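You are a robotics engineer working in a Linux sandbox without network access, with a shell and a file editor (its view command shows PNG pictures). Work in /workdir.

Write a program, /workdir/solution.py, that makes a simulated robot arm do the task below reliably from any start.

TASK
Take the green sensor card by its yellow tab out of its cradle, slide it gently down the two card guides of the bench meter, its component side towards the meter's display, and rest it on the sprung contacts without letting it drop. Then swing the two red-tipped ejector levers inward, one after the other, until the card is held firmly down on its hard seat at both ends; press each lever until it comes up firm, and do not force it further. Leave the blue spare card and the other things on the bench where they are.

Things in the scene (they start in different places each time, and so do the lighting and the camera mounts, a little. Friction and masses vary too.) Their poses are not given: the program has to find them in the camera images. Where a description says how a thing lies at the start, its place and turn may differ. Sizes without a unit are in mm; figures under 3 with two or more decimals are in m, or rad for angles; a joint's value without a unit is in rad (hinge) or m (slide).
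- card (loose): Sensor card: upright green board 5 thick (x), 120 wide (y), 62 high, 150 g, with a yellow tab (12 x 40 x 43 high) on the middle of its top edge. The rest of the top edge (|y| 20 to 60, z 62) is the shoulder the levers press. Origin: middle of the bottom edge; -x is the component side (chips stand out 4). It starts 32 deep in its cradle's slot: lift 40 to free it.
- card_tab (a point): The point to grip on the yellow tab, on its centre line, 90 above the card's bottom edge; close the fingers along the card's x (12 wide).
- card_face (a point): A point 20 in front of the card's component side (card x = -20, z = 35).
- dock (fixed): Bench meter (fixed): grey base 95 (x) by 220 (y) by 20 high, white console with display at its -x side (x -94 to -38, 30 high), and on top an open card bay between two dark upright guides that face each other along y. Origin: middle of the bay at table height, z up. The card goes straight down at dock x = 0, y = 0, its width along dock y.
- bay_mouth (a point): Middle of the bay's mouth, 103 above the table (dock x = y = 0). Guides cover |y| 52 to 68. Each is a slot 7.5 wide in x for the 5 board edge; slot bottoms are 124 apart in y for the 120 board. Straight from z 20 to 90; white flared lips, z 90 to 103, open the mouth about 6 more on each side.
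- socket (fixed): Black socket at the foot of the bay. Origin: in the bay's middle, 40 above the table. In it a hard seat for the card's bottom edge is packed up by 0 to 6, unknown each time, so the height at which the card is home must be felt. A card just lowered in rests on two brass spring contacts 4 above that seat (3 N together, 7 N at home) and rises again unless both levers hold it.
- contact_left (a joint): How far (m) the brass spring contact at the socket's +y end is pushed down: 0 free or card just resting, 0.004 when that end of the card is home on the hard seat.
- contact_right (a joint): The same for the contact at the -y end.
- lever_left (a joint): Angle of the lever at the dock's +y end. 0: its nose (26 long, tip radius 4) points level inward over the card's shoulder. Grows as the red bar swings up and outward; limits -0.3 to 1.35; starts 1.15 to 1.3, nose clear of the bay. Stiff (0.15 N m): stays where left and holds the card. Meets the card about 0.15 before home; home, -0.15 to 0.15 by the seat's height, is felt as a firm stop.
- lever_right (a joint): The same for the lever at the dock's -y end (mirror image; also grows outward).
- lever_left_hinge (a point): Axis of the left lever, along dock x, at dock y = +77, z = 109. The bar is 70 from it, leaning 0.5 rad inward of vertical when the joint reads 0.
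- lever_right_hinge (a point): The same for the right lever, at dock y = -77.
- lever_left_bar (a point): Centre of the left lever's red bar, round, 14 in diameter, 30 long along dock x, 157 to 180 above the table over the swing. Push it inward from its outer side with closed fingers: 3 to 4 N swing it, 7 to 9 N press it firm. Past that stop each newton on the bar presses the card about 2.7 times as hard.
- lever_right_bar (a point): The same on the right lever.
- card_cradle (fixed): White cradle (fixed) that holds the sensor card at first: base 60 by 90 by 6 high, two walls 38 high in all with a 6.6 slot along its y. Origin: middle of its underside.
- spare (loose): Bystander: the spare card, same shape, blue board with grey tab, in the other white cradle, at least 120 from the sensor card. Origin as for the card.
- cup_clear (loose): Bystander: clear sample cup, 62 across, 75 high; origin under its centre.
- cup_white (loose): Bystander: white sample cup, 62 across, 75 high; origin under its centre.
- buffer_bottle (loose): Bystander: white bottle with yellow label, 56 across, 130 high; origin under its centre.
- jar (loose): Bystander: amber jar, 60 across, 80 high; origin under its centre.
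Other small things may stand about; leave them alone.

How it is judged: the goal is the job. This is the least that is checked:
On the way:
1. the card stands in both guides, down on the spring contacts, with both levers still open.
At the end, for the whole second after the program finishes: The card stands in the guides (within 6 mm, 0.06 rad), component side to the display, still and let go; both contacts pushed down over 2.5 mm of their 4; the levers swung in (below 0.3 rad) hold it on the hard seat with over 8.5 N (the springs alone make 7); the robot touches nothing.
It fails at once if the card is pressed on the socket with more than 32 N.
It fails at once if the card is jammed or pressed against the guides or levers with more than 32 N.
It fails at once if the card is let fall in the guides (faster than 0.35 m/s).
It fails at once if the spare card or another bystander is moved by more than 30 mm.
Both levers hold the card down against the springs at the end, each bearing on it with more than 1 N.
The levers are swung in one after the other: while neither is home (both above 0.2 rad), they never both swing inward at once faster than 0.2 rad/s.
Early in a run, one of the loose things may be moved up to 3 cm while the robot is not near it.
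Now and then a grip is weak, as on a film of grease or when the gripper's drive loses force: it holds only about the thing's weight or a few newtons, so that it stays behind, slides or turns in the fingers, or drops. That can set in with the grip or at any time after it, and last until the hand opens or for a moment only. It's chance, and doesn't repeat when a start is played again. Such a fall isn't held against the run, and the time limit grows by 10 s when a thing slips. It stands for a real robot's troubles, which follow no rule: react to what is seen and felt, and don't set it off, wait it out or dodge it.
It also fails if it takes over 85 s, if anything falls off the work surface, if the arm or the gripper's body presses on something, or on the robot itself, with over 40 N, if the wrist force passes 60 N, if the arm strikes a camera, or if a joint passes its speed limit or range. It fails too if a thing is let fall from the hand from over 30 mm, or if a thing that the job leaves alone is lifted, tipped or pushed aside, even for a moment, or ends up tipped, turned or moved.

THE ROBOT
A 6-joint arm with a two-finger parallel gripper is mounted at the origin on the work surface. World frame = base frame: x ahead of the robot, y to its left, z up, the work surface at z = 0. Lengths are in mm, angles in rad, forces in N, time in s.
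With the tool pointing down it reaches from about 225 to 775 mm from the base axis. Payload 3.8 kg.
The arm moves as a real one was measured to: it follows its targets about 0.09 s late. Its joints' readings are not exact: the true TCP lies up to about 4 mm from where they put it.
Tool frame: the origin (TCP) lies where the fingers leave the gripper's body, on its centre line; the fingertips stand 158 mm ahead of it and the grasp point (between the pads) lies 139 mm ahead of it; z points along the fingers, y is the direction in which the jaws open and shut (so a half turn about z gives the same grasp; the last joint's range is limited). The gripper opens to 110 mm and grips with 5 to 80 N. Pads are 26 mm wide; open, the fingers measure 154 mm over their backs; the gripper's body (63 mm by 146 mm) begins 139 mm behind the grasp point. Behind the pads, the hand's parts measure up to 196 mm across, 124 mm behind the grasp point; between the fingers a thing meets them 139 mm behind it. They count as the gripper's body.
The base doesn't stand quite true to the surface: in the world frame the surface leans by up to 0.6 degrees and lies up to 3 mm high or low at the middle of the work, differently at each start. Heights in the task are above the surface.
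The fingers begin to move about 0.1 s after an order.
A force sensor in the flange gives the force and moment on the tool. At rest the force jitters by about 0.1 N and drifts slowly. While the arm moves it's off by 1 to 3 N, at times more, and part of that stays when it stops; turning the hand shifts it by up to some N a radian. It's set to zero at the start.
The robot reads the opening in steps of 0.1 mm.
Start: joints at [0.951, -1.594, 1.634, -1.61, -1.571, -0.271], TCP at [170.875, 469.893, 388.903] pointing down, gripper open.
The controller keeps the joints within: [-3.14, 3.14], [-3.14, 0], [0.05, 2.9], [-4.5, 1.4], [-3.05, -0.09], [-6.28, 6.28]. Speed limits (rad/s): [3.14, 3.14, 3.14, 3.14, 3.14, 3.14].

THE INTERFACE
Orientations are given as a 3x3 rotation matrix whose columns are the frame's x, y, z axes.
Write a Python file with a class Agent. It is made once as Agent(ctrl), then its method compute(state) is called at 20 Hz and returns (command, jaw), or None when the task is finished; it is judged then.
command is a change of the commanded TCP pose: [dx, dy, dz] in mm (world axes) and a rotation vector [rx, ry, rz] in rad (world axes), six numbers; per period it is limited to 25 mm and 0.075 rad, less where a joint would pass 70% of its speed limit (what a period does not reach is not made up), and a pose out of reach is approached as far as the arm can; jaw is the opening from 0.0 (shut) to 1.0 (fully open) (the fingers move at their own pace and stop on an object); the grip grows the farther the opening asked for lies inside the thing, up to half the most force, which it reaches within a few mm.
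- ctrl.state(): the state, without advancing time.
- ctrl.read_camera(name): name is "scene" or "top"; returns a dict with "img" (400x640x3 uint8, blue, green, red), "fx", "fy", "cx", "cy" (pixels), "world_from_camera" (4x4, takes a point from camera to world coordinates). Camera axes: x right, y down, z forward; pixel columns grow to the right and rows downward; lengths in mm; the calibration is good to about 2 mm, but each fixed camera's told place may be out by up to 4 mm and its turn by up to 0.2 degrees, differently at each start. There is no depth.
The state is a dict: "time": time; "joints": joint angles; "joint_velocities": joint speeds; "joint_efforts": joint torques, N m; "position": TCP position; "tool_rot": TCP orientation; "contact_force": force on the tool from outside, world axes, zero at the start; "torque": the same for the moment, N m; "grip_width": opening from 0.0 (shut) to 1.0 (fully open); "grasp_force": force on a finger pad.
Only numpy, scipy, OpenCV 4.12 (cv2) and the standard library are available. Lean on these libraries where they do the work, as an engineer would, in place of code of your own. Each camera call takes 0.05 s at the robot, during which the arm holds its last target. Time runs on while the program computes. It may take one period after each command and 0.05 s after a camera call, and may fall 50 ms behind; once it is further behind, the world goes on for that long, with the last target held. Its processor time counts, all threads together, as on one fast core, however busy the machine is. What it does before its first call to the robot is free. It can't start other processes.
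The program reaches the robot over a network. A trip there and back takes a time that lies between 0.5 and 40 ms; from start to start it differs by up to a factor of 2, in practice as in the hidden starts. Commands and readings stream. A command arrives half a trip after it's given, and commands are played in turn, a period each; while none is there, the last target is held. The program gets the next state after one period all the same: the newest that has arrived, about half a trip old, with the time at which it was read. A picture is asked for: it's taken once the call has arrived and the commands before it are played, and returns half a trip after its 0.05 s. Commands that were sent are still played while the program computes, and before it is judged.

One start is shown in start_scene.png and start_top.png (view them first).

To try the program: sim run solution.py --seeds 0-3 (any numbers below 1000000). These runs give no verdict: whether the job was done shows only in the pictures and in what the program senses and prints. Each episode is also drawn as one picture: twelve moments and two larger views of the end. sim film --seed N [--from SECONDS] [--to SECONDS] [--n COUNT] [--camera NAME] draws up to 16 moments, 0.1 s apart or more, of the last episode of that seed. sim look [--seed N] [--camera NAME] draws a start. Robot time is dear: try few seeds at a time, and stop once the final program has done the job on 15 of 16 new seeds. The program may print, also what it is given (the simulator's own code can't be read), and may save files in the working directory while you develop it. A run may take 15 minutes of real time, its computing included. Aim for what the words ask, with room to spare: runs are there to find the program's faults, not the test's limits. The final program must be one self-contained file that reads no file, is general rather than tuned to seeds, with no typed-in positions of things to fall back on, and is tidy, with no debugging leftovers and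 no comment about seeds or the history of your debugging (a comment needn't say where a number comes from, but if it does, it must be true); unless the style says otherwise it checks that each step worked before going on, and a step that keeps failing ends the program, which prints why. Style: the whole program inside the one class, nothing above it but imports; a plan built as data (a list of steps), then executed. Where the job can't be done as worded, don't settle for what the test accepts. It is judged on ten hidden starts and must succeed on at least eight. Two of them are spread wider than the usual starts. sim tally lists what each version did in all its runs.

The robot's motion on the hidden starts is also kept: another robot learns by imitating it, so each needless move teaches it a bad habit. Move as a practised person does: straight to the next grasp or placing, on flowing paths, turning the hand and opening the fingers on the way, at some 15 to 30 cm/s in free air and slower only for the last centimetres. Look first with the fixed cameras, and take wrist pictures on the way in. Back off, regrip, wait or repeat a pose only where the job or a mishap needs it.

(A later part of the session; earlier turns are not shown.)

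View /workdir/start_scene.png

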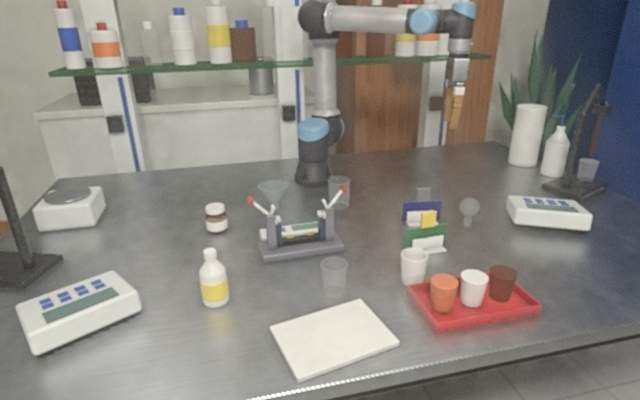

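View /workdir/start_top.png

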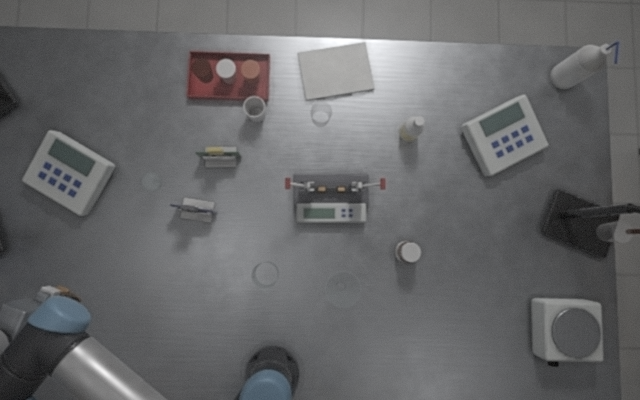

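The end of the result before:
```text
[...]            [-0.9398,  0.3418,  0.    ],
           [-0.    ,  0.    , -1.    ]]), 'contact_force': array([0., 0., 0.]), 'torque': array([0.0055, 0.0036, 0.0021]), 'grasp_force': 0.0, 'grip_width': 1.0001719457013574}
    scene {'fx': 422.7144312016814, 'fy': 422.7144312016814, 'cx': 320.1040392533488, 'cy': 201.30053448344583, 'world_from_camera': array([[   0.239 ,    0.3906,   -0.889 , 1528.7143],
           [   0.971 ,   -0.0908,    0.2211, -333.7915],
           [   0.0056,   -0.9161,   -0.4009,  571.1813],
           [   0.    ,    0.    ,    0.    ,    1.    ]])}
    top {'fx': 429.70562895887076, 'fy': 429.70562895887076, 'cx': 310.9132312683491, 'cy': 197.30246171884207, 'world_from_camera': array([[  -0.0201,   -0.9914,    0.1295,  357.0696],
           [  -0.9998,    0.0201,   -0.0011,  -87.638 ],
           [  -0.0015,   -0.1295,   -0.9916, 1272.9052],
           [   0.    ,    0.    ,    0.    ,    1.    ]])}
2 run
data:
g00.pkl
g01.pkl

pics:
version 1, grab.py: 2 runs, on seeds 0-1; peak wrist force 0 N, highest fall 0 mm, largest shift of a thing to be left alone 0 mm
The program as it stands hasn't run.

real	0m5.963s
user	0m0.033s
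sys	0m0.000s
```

```bash
cd /workdir; sim look --seed 2; sim look --seed 3 --camera top; ls -la pics; python3 -c "
import pickle,cv2,numpy as np
for k in (0,1):
    d=pickle.load(open('data/g%02d.pkl'%k,'rb'))
    for n in ('scene','top'):
        print(np.std(d[n]['img'].astype(float)-d['more'][0][n])/1.414)
        cv2.imwrite('data/%s%d.png'%(n,k),cv2.resize(d[n]['img'],None,fx=2.5,fy=2.5,interpolation=cv2.INTER_CUBIC))
"
```

View /workdir/data/scene0.png

View /workdir/data/top0.png

```text
picture: /workdir/pics/look_1.png
picture: /workdir/pics/look_2.png
total 668
drwxr-xr-x 2 agent agent   4096 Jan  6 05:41 .
drwxr-xr-x 4 agent agent   4096 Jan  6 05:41 ..
-rw-r--r-- 1 agent agent 344431 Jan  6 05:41 look_1.png
-rw-r--r-- 1 agent agent 325498 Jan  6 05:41 look_2.png
2.112765421459704
2.0456787395800413
2.1977424639868643
2.0773006667482767
```

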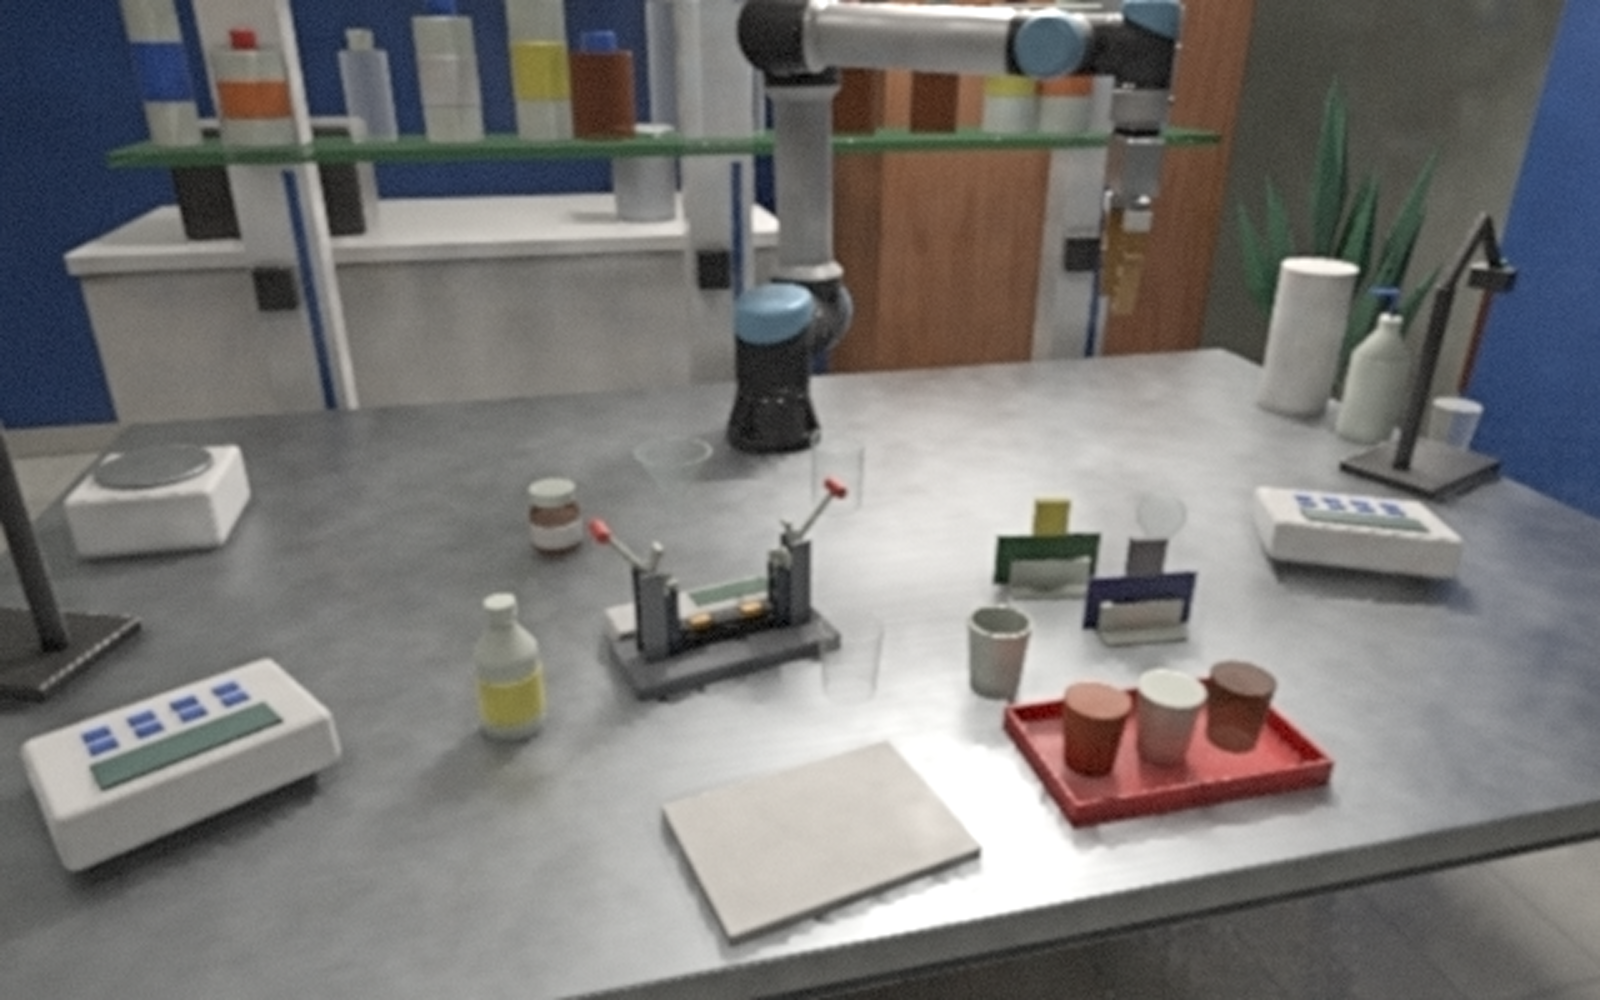

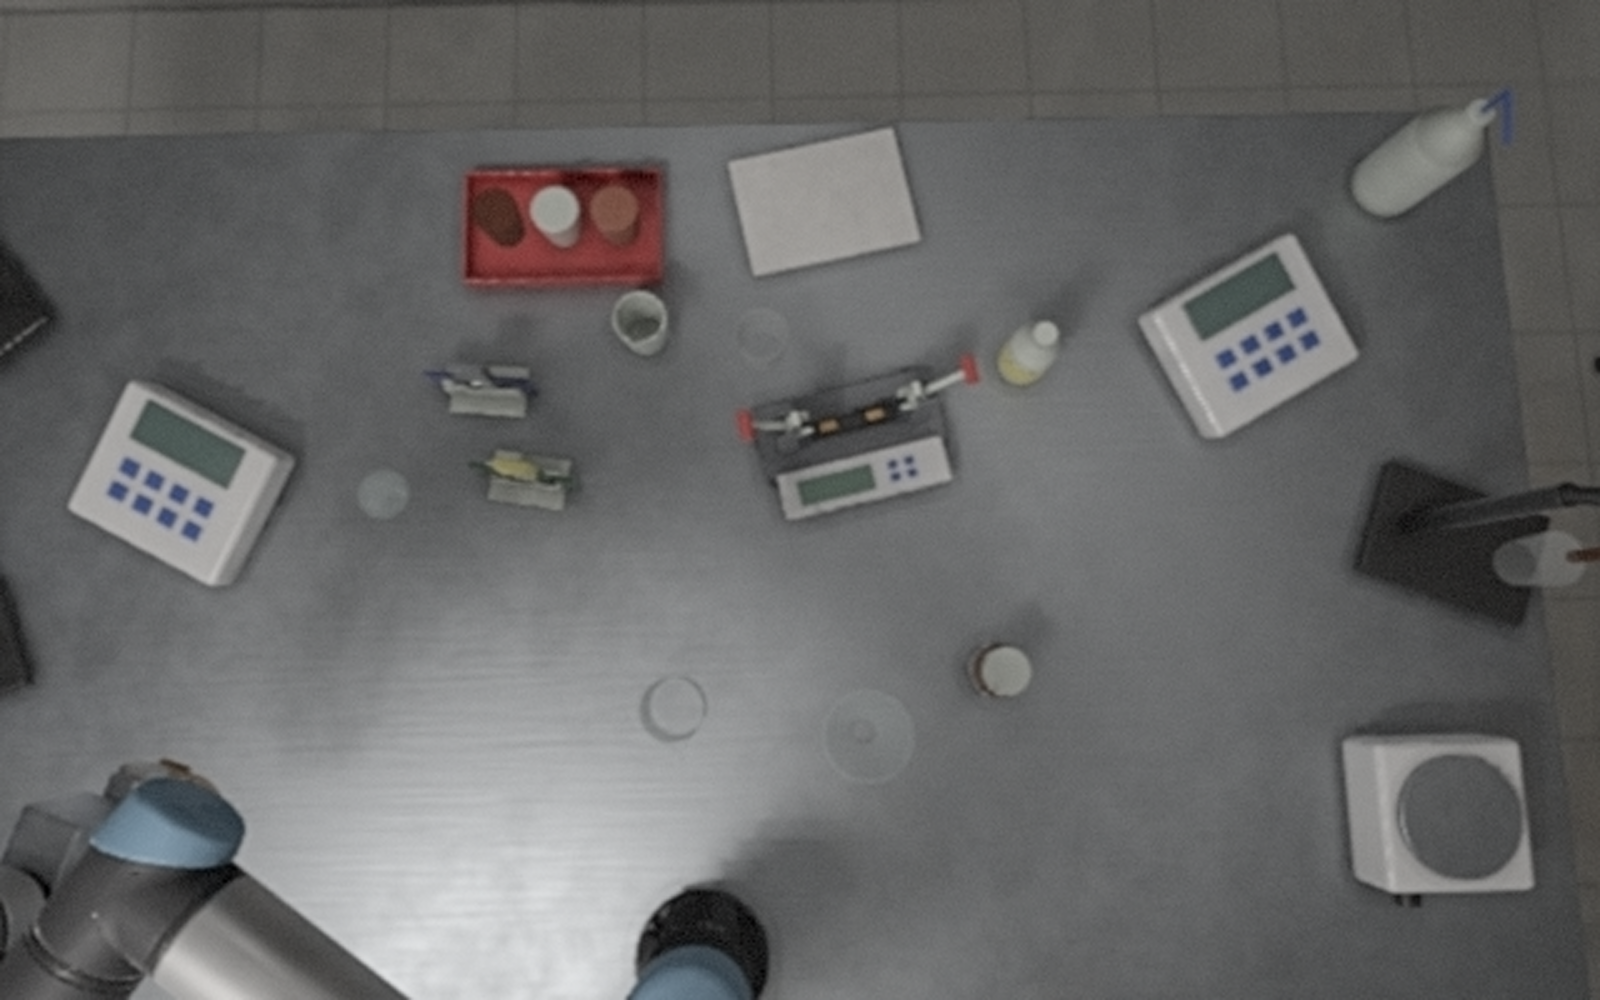

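```bash
cd /workdir; sed -i '/print/d; /for n in ("scene","top"):$/d' grab.py; cat grab.py; sim run grab.py --seeds 2-23 | grep -c ran; cat > mont.py <<'E'
import pickle,cv2,numpy as np,glob,sys
def proj(c,P):
    T=np.linalg.inv(c['world_from_camera']);p=T[:3,:3]@P+T[:3,3]
    return np.array([c['fx']*p[0]/p[2]+c['cx'],c['fy']*p[1]/p[2]+c['cy']])
fs=sorted(glob.glob('data/g*.pkl'))
for n in ('scene','top'):
  for h in (0,1):
    ims=[]
    for f in fs[12*h:12*h+12]:
        d=pickle.load(open(f,'rb'))
        u,v=proj(d[n],np.array([540,0,50.])).astype(int)
        im=cv2.getRectSubPix(d[n]['img'],(320,200),(float(u),float(v)))
        im=cv2.resize(im,None,fx=2,fy=2,interpolation=cv2.INTER_CUBIC)
        cv2.putText(im,f[-6:-4],(5,20),0,.7,(0,255,255),2)
        ims.append(im)
    cv2.imwrite('data/m_%s%d.png'%(n,h),np.vstack([np.hstack(ims[i:i+3]) for i in range(0,12,3)]))
E
python3 mont.py
```

View /workdir/data/m_scene0.png

View /workdir/data/m_top0.png

View /workdir/data/m_scene1.png

View /workdir/data/m_top1.png

```text
import numpy as np, cv2, pickle, os, time
class Agent:
    def __init__(s, ctrl):
        s.c=ctrl
    def compute(s, st):
        d={n:s.c.read_camera(n) for n in ("scene","top")}
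        d['state']=st
        d['more']=[{n:s.c.read_camera(n)['img'] for n in ("scene","top")} for _ in range(2)]
        k=len([f for f in os.listdir('/workdir/data') if f.startswith('g')])
        pickle.dump(d,open('/workdir/data/g%02d.pkl'%k,'wb'))
        return None
22
```

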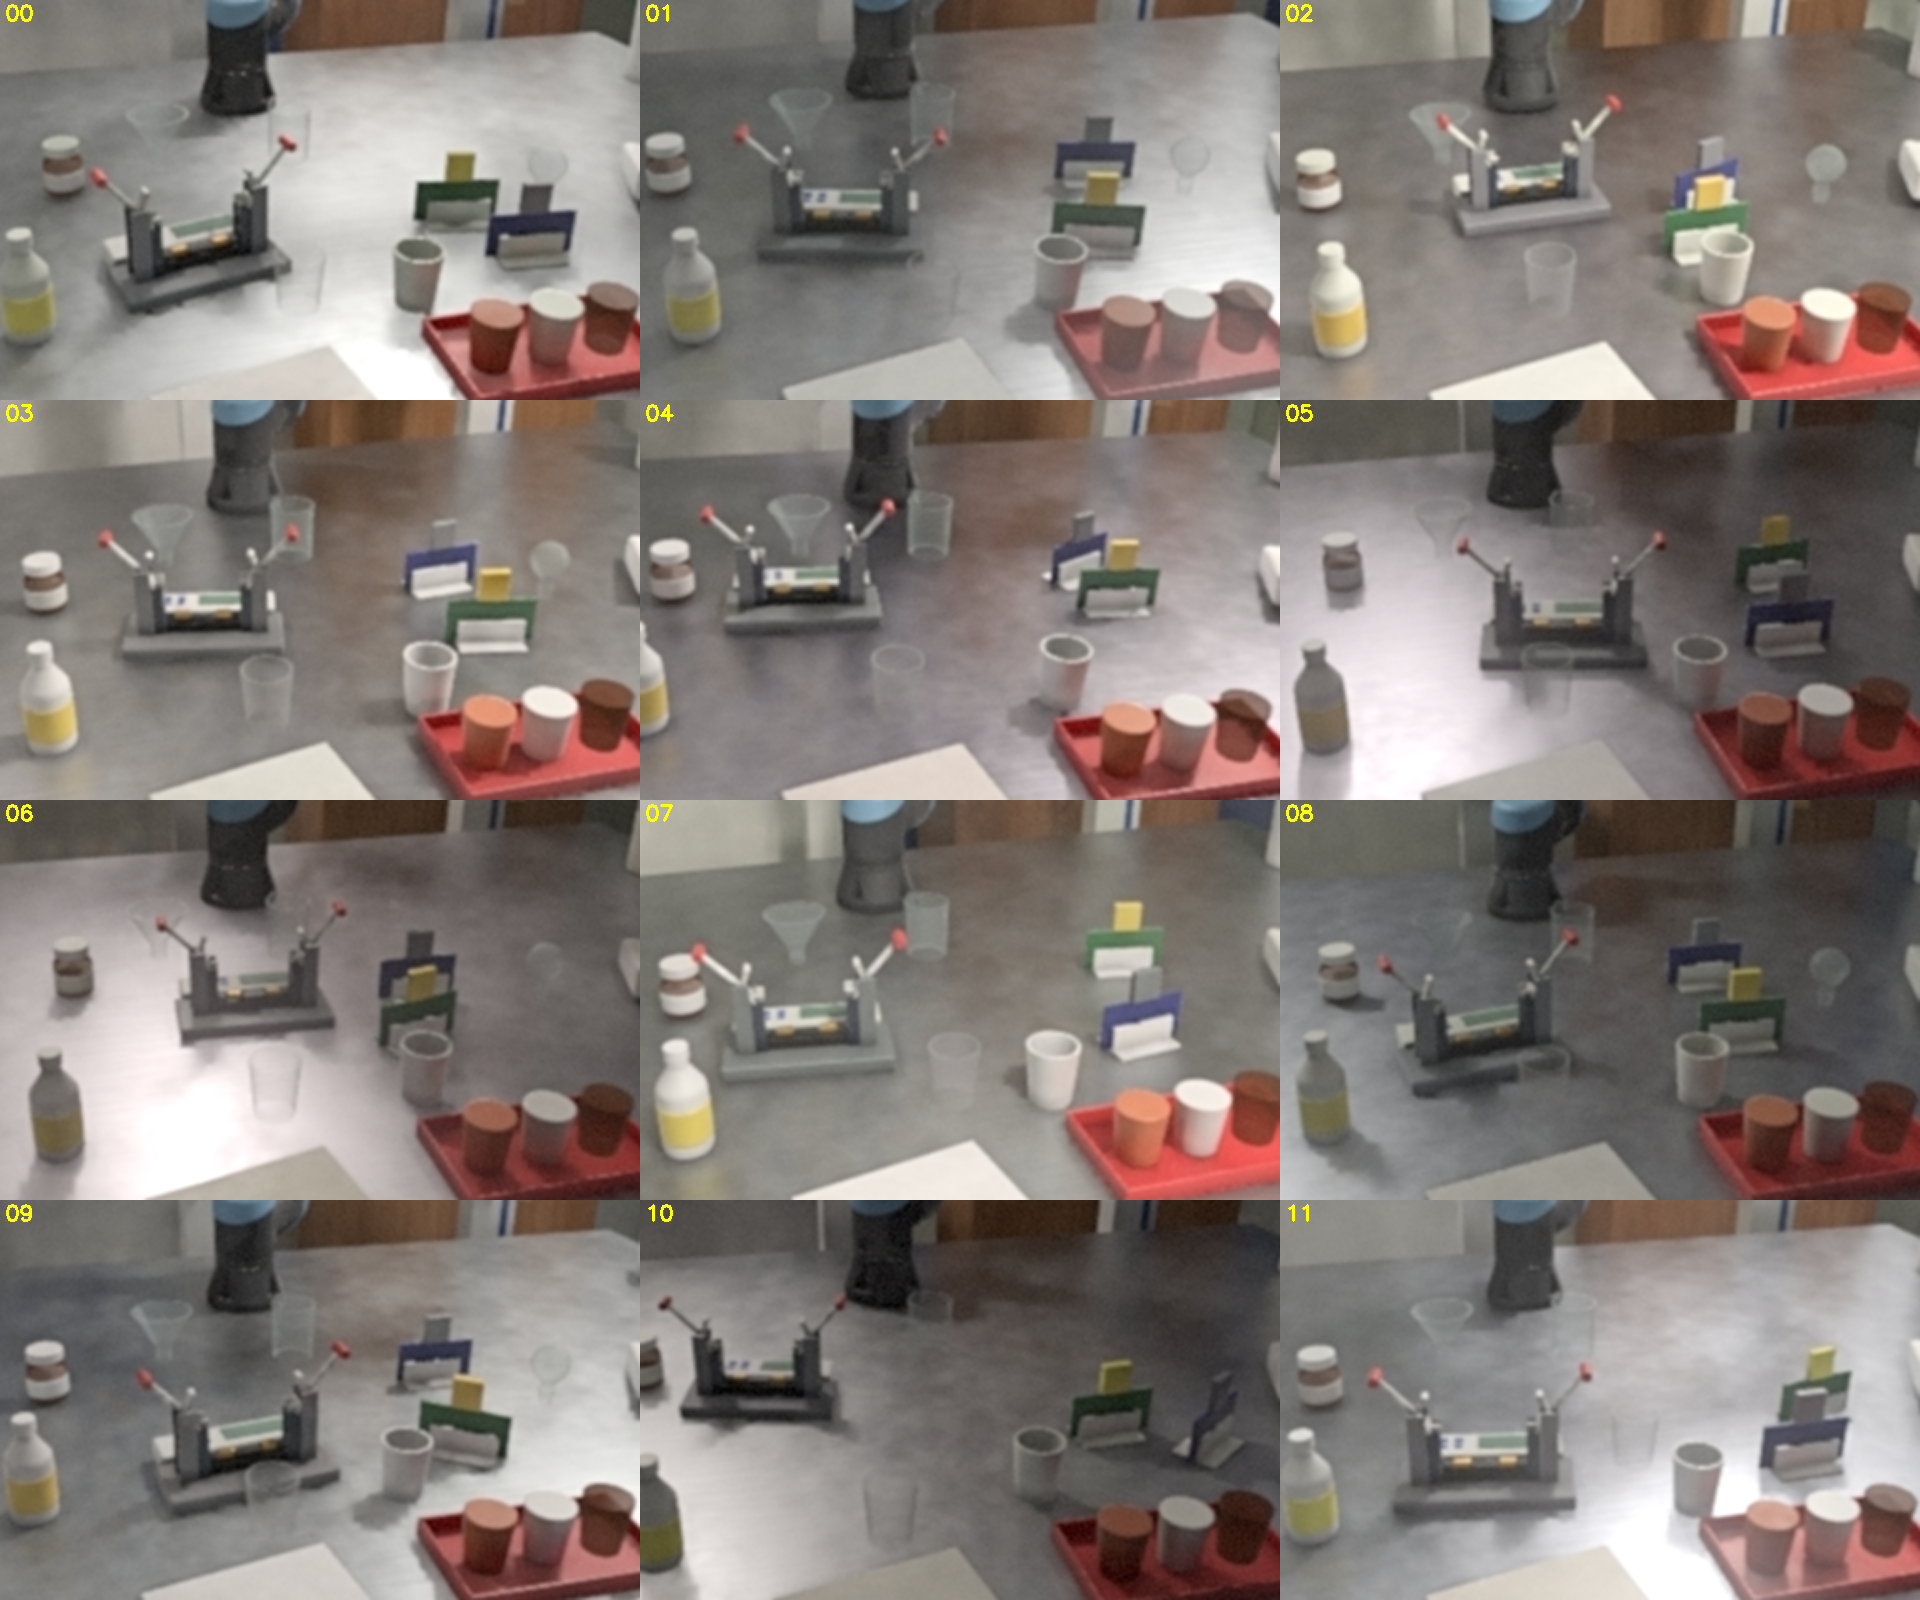

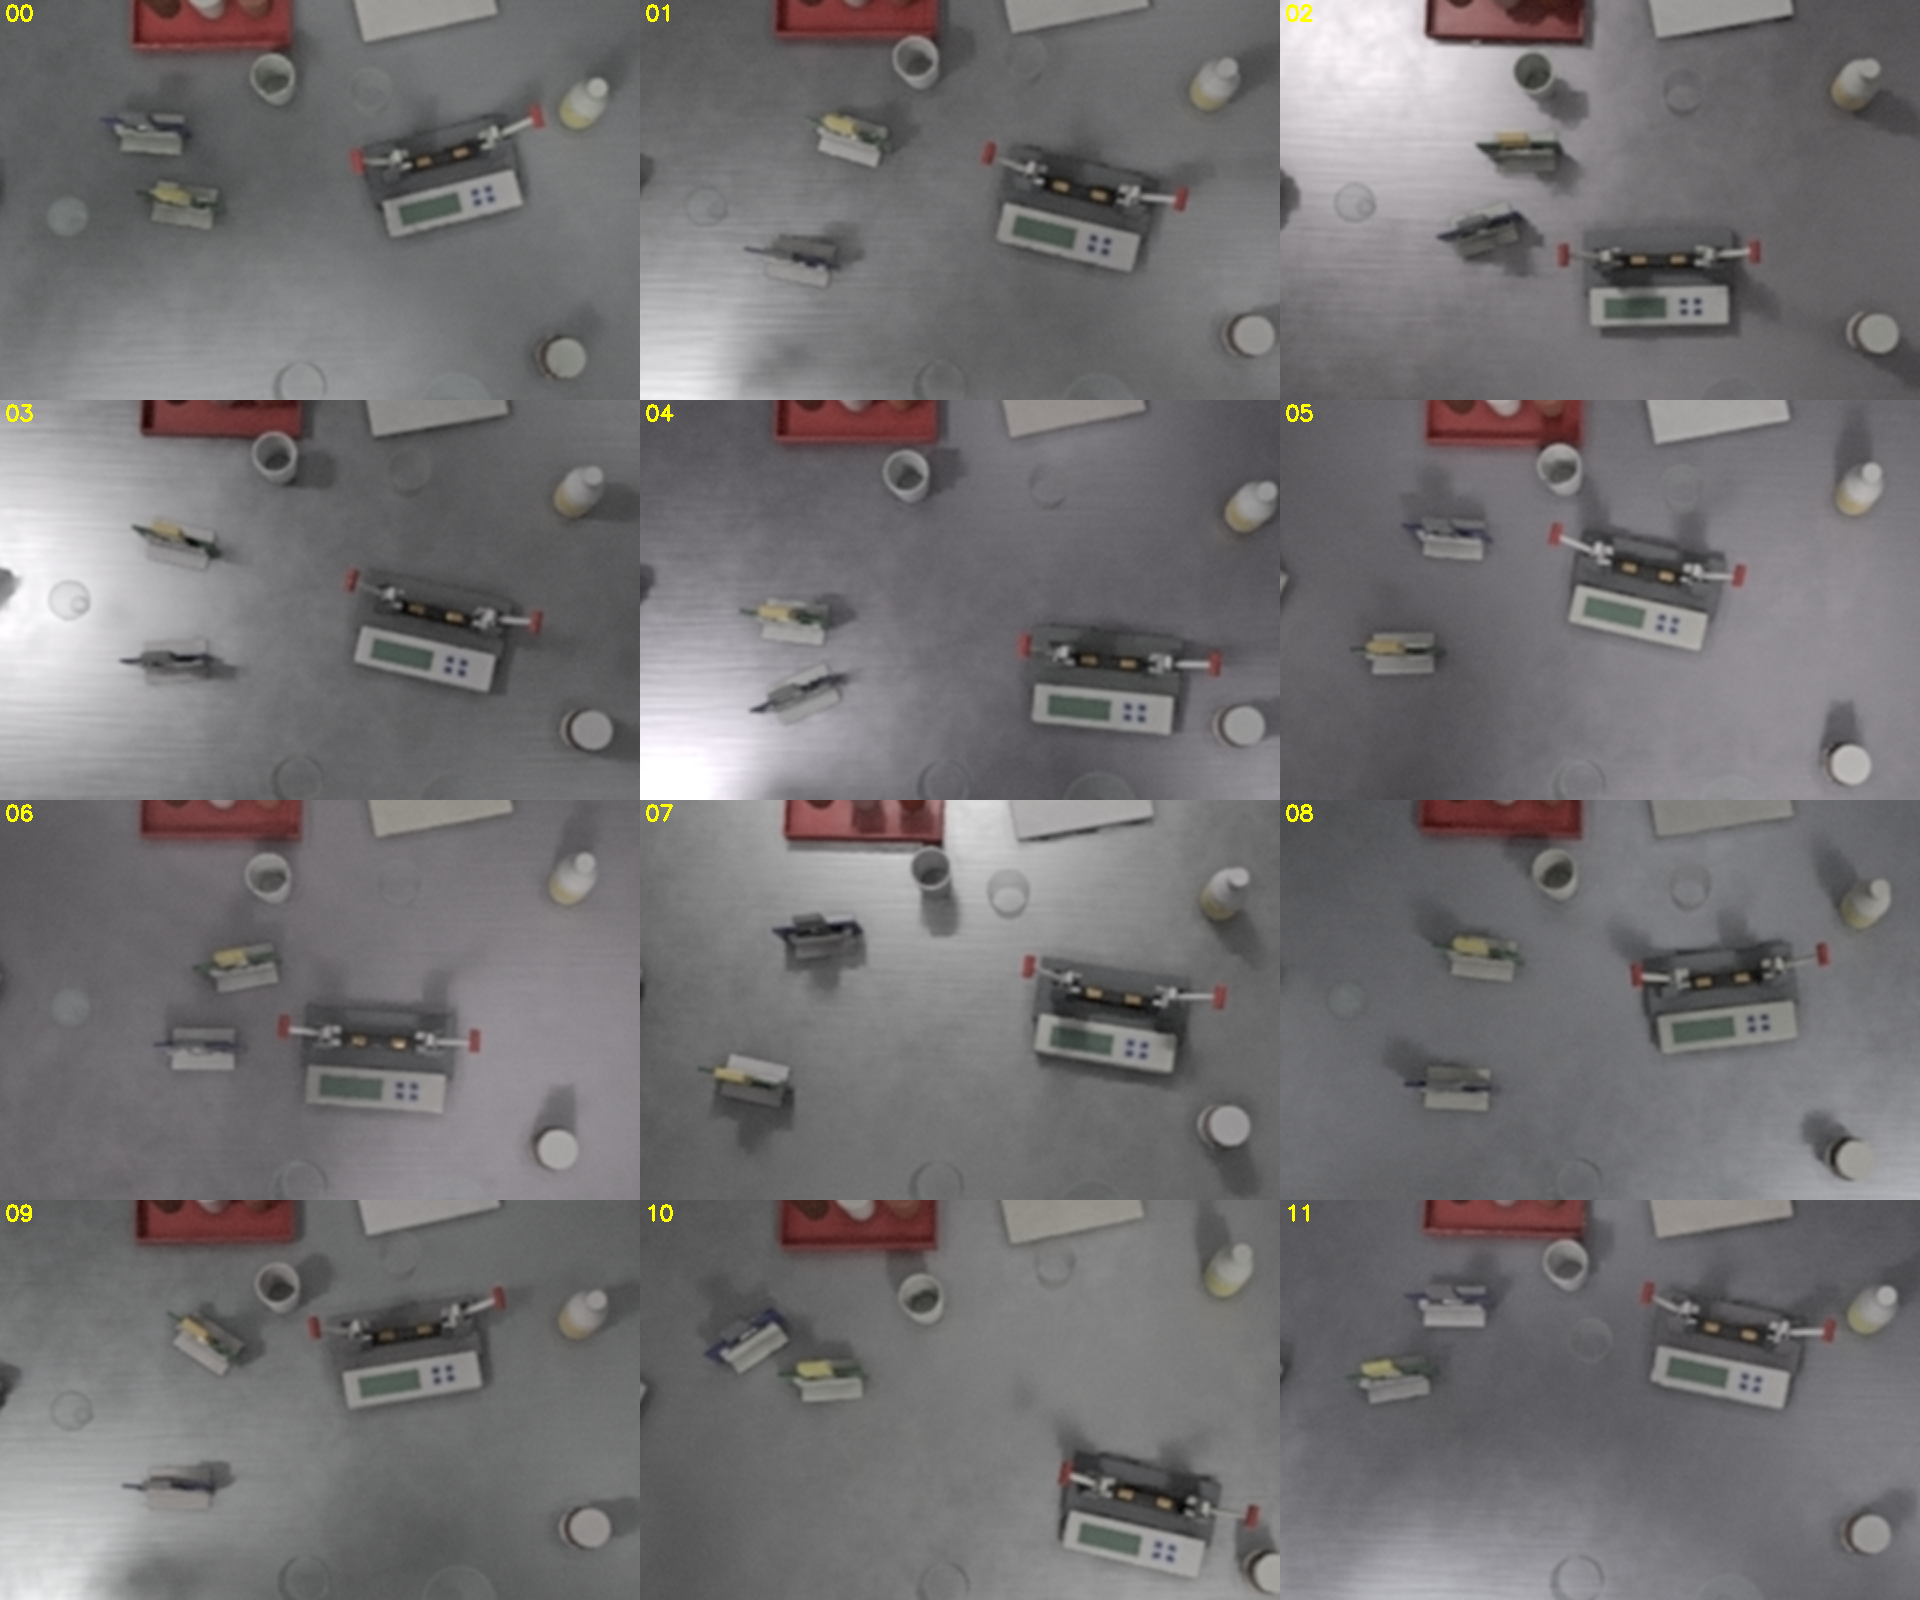

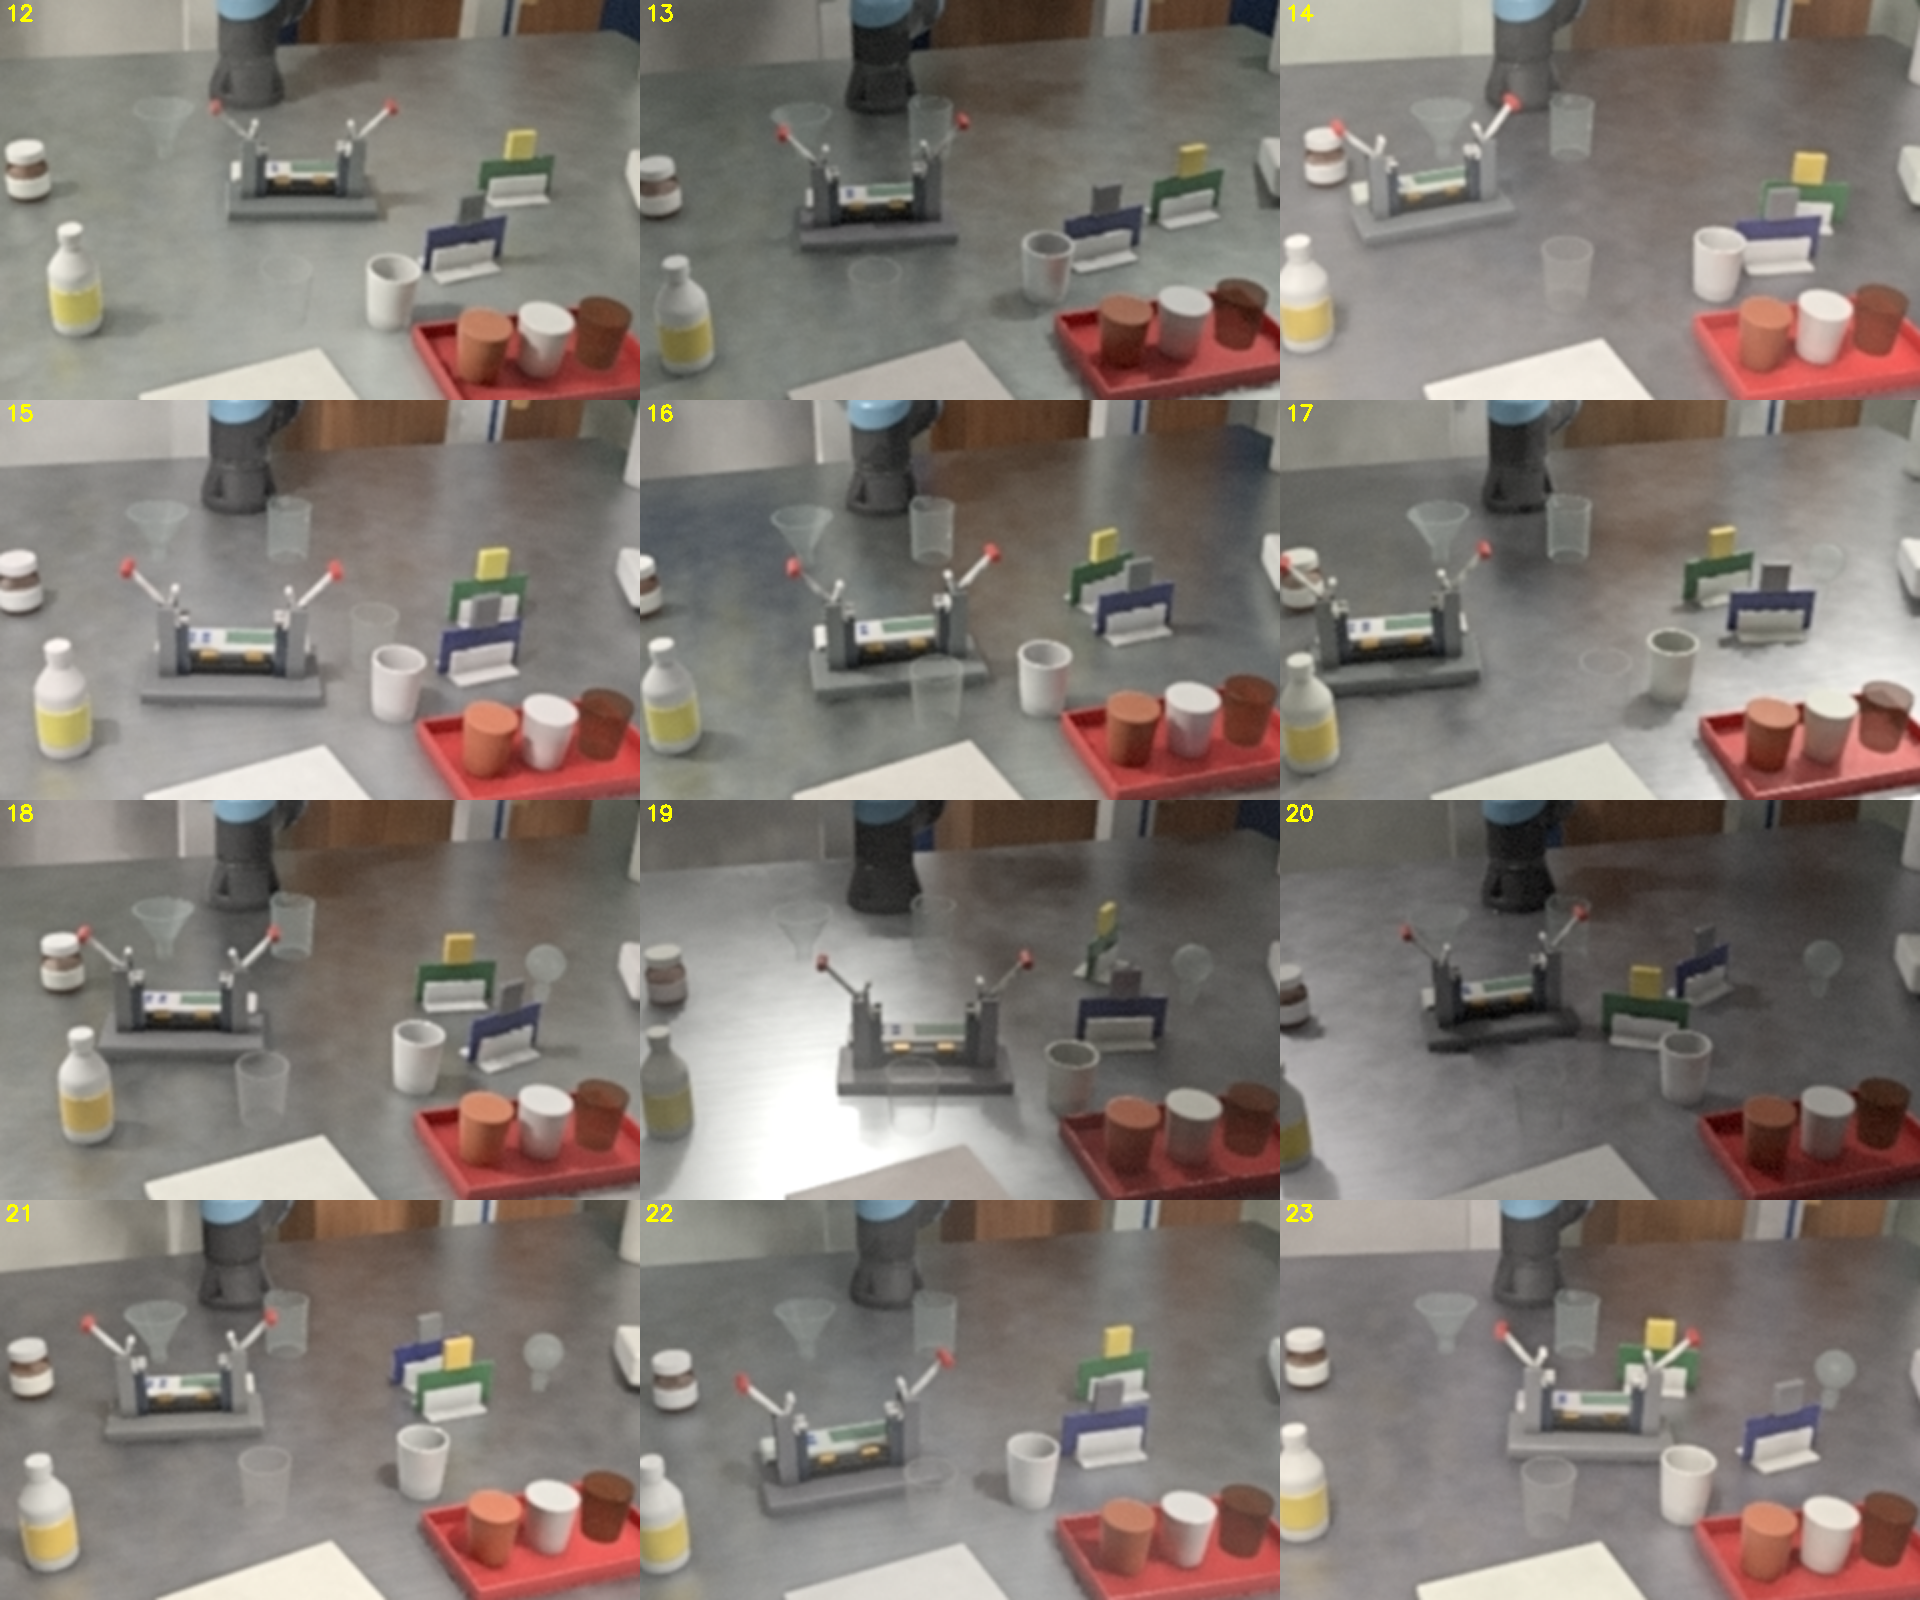

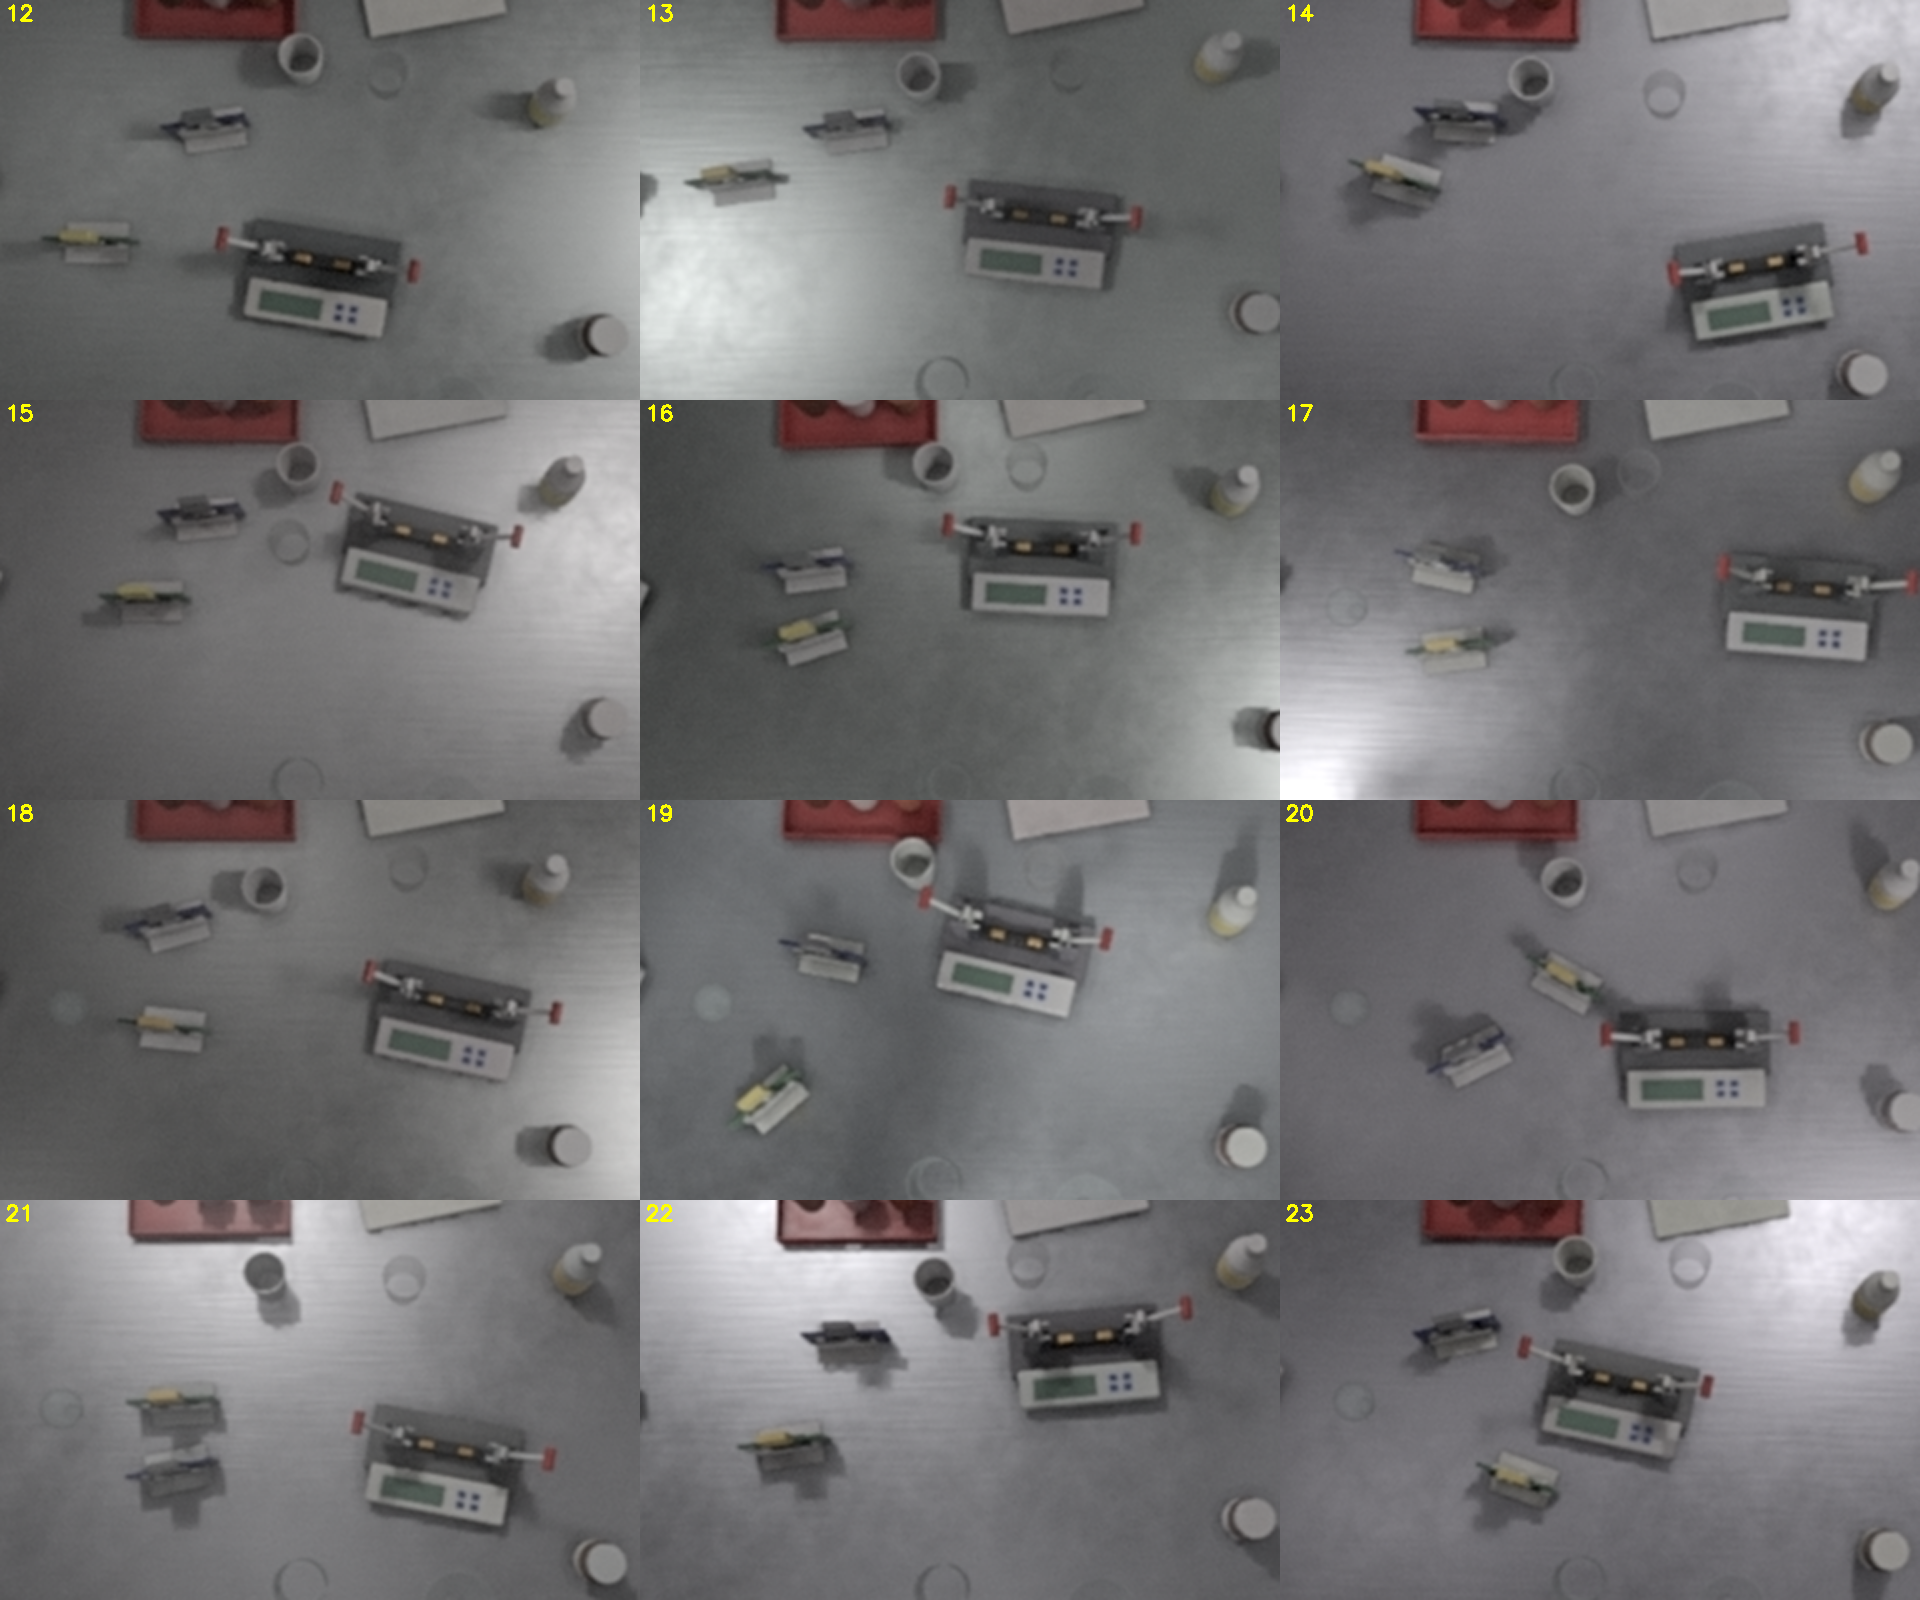

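```bash
cd /workdir; cat > zoom.py <<'E'
import pickle,cv2,numpy as np
def avg(k,n):
    d=pickle.load(open('data/g%02d.pkl'%k,'rb'))
    return np.mean([d[n]['img']]+[m[n] for m in d['more']],0).astype(np.float32),d[n]
def proj(c,P):
    T=np.linalg.inv(c['world_from_camera']);p=T[:3,:3]@P+T[:3,3]
    return np.array([c['fx']*p[0]/p[2]+c['cx'],c['fy']*p[1]/p[2]+c['cy']])
def crop(k,n,mx,my,w,h,s):
    im,c=avg(k,n); u,v=proj(c,np.array([540,0,50.])).astype(int)
    r=cv2.getRectSubPix(im,(w,h),(float(u-160+mx/2),float(v-100+my/2)))
    return np.clip(cv2.resize(r,None,fx=s,fy=s,interpolation=cv2.INTER_CUBIC)*1.2,0,255).astype(np.uint8)
a=np.hstack([crop(3,'scene',200,190,120,90,8),crop(3,'top',440,220,120,90,8)])
b=np.hstack([crop(3,'scene',490,210,60,60,8),crop(3,'top',180,145,60,60,8),crop(19,'scene',470,150,60,60,8),crop(19,'top',130,300,60,60,8)])
cv2.imwrite('data/z.png',np.vstack([a,b]))
E
python3 zoom.py
```

View /workdir/data/z.png

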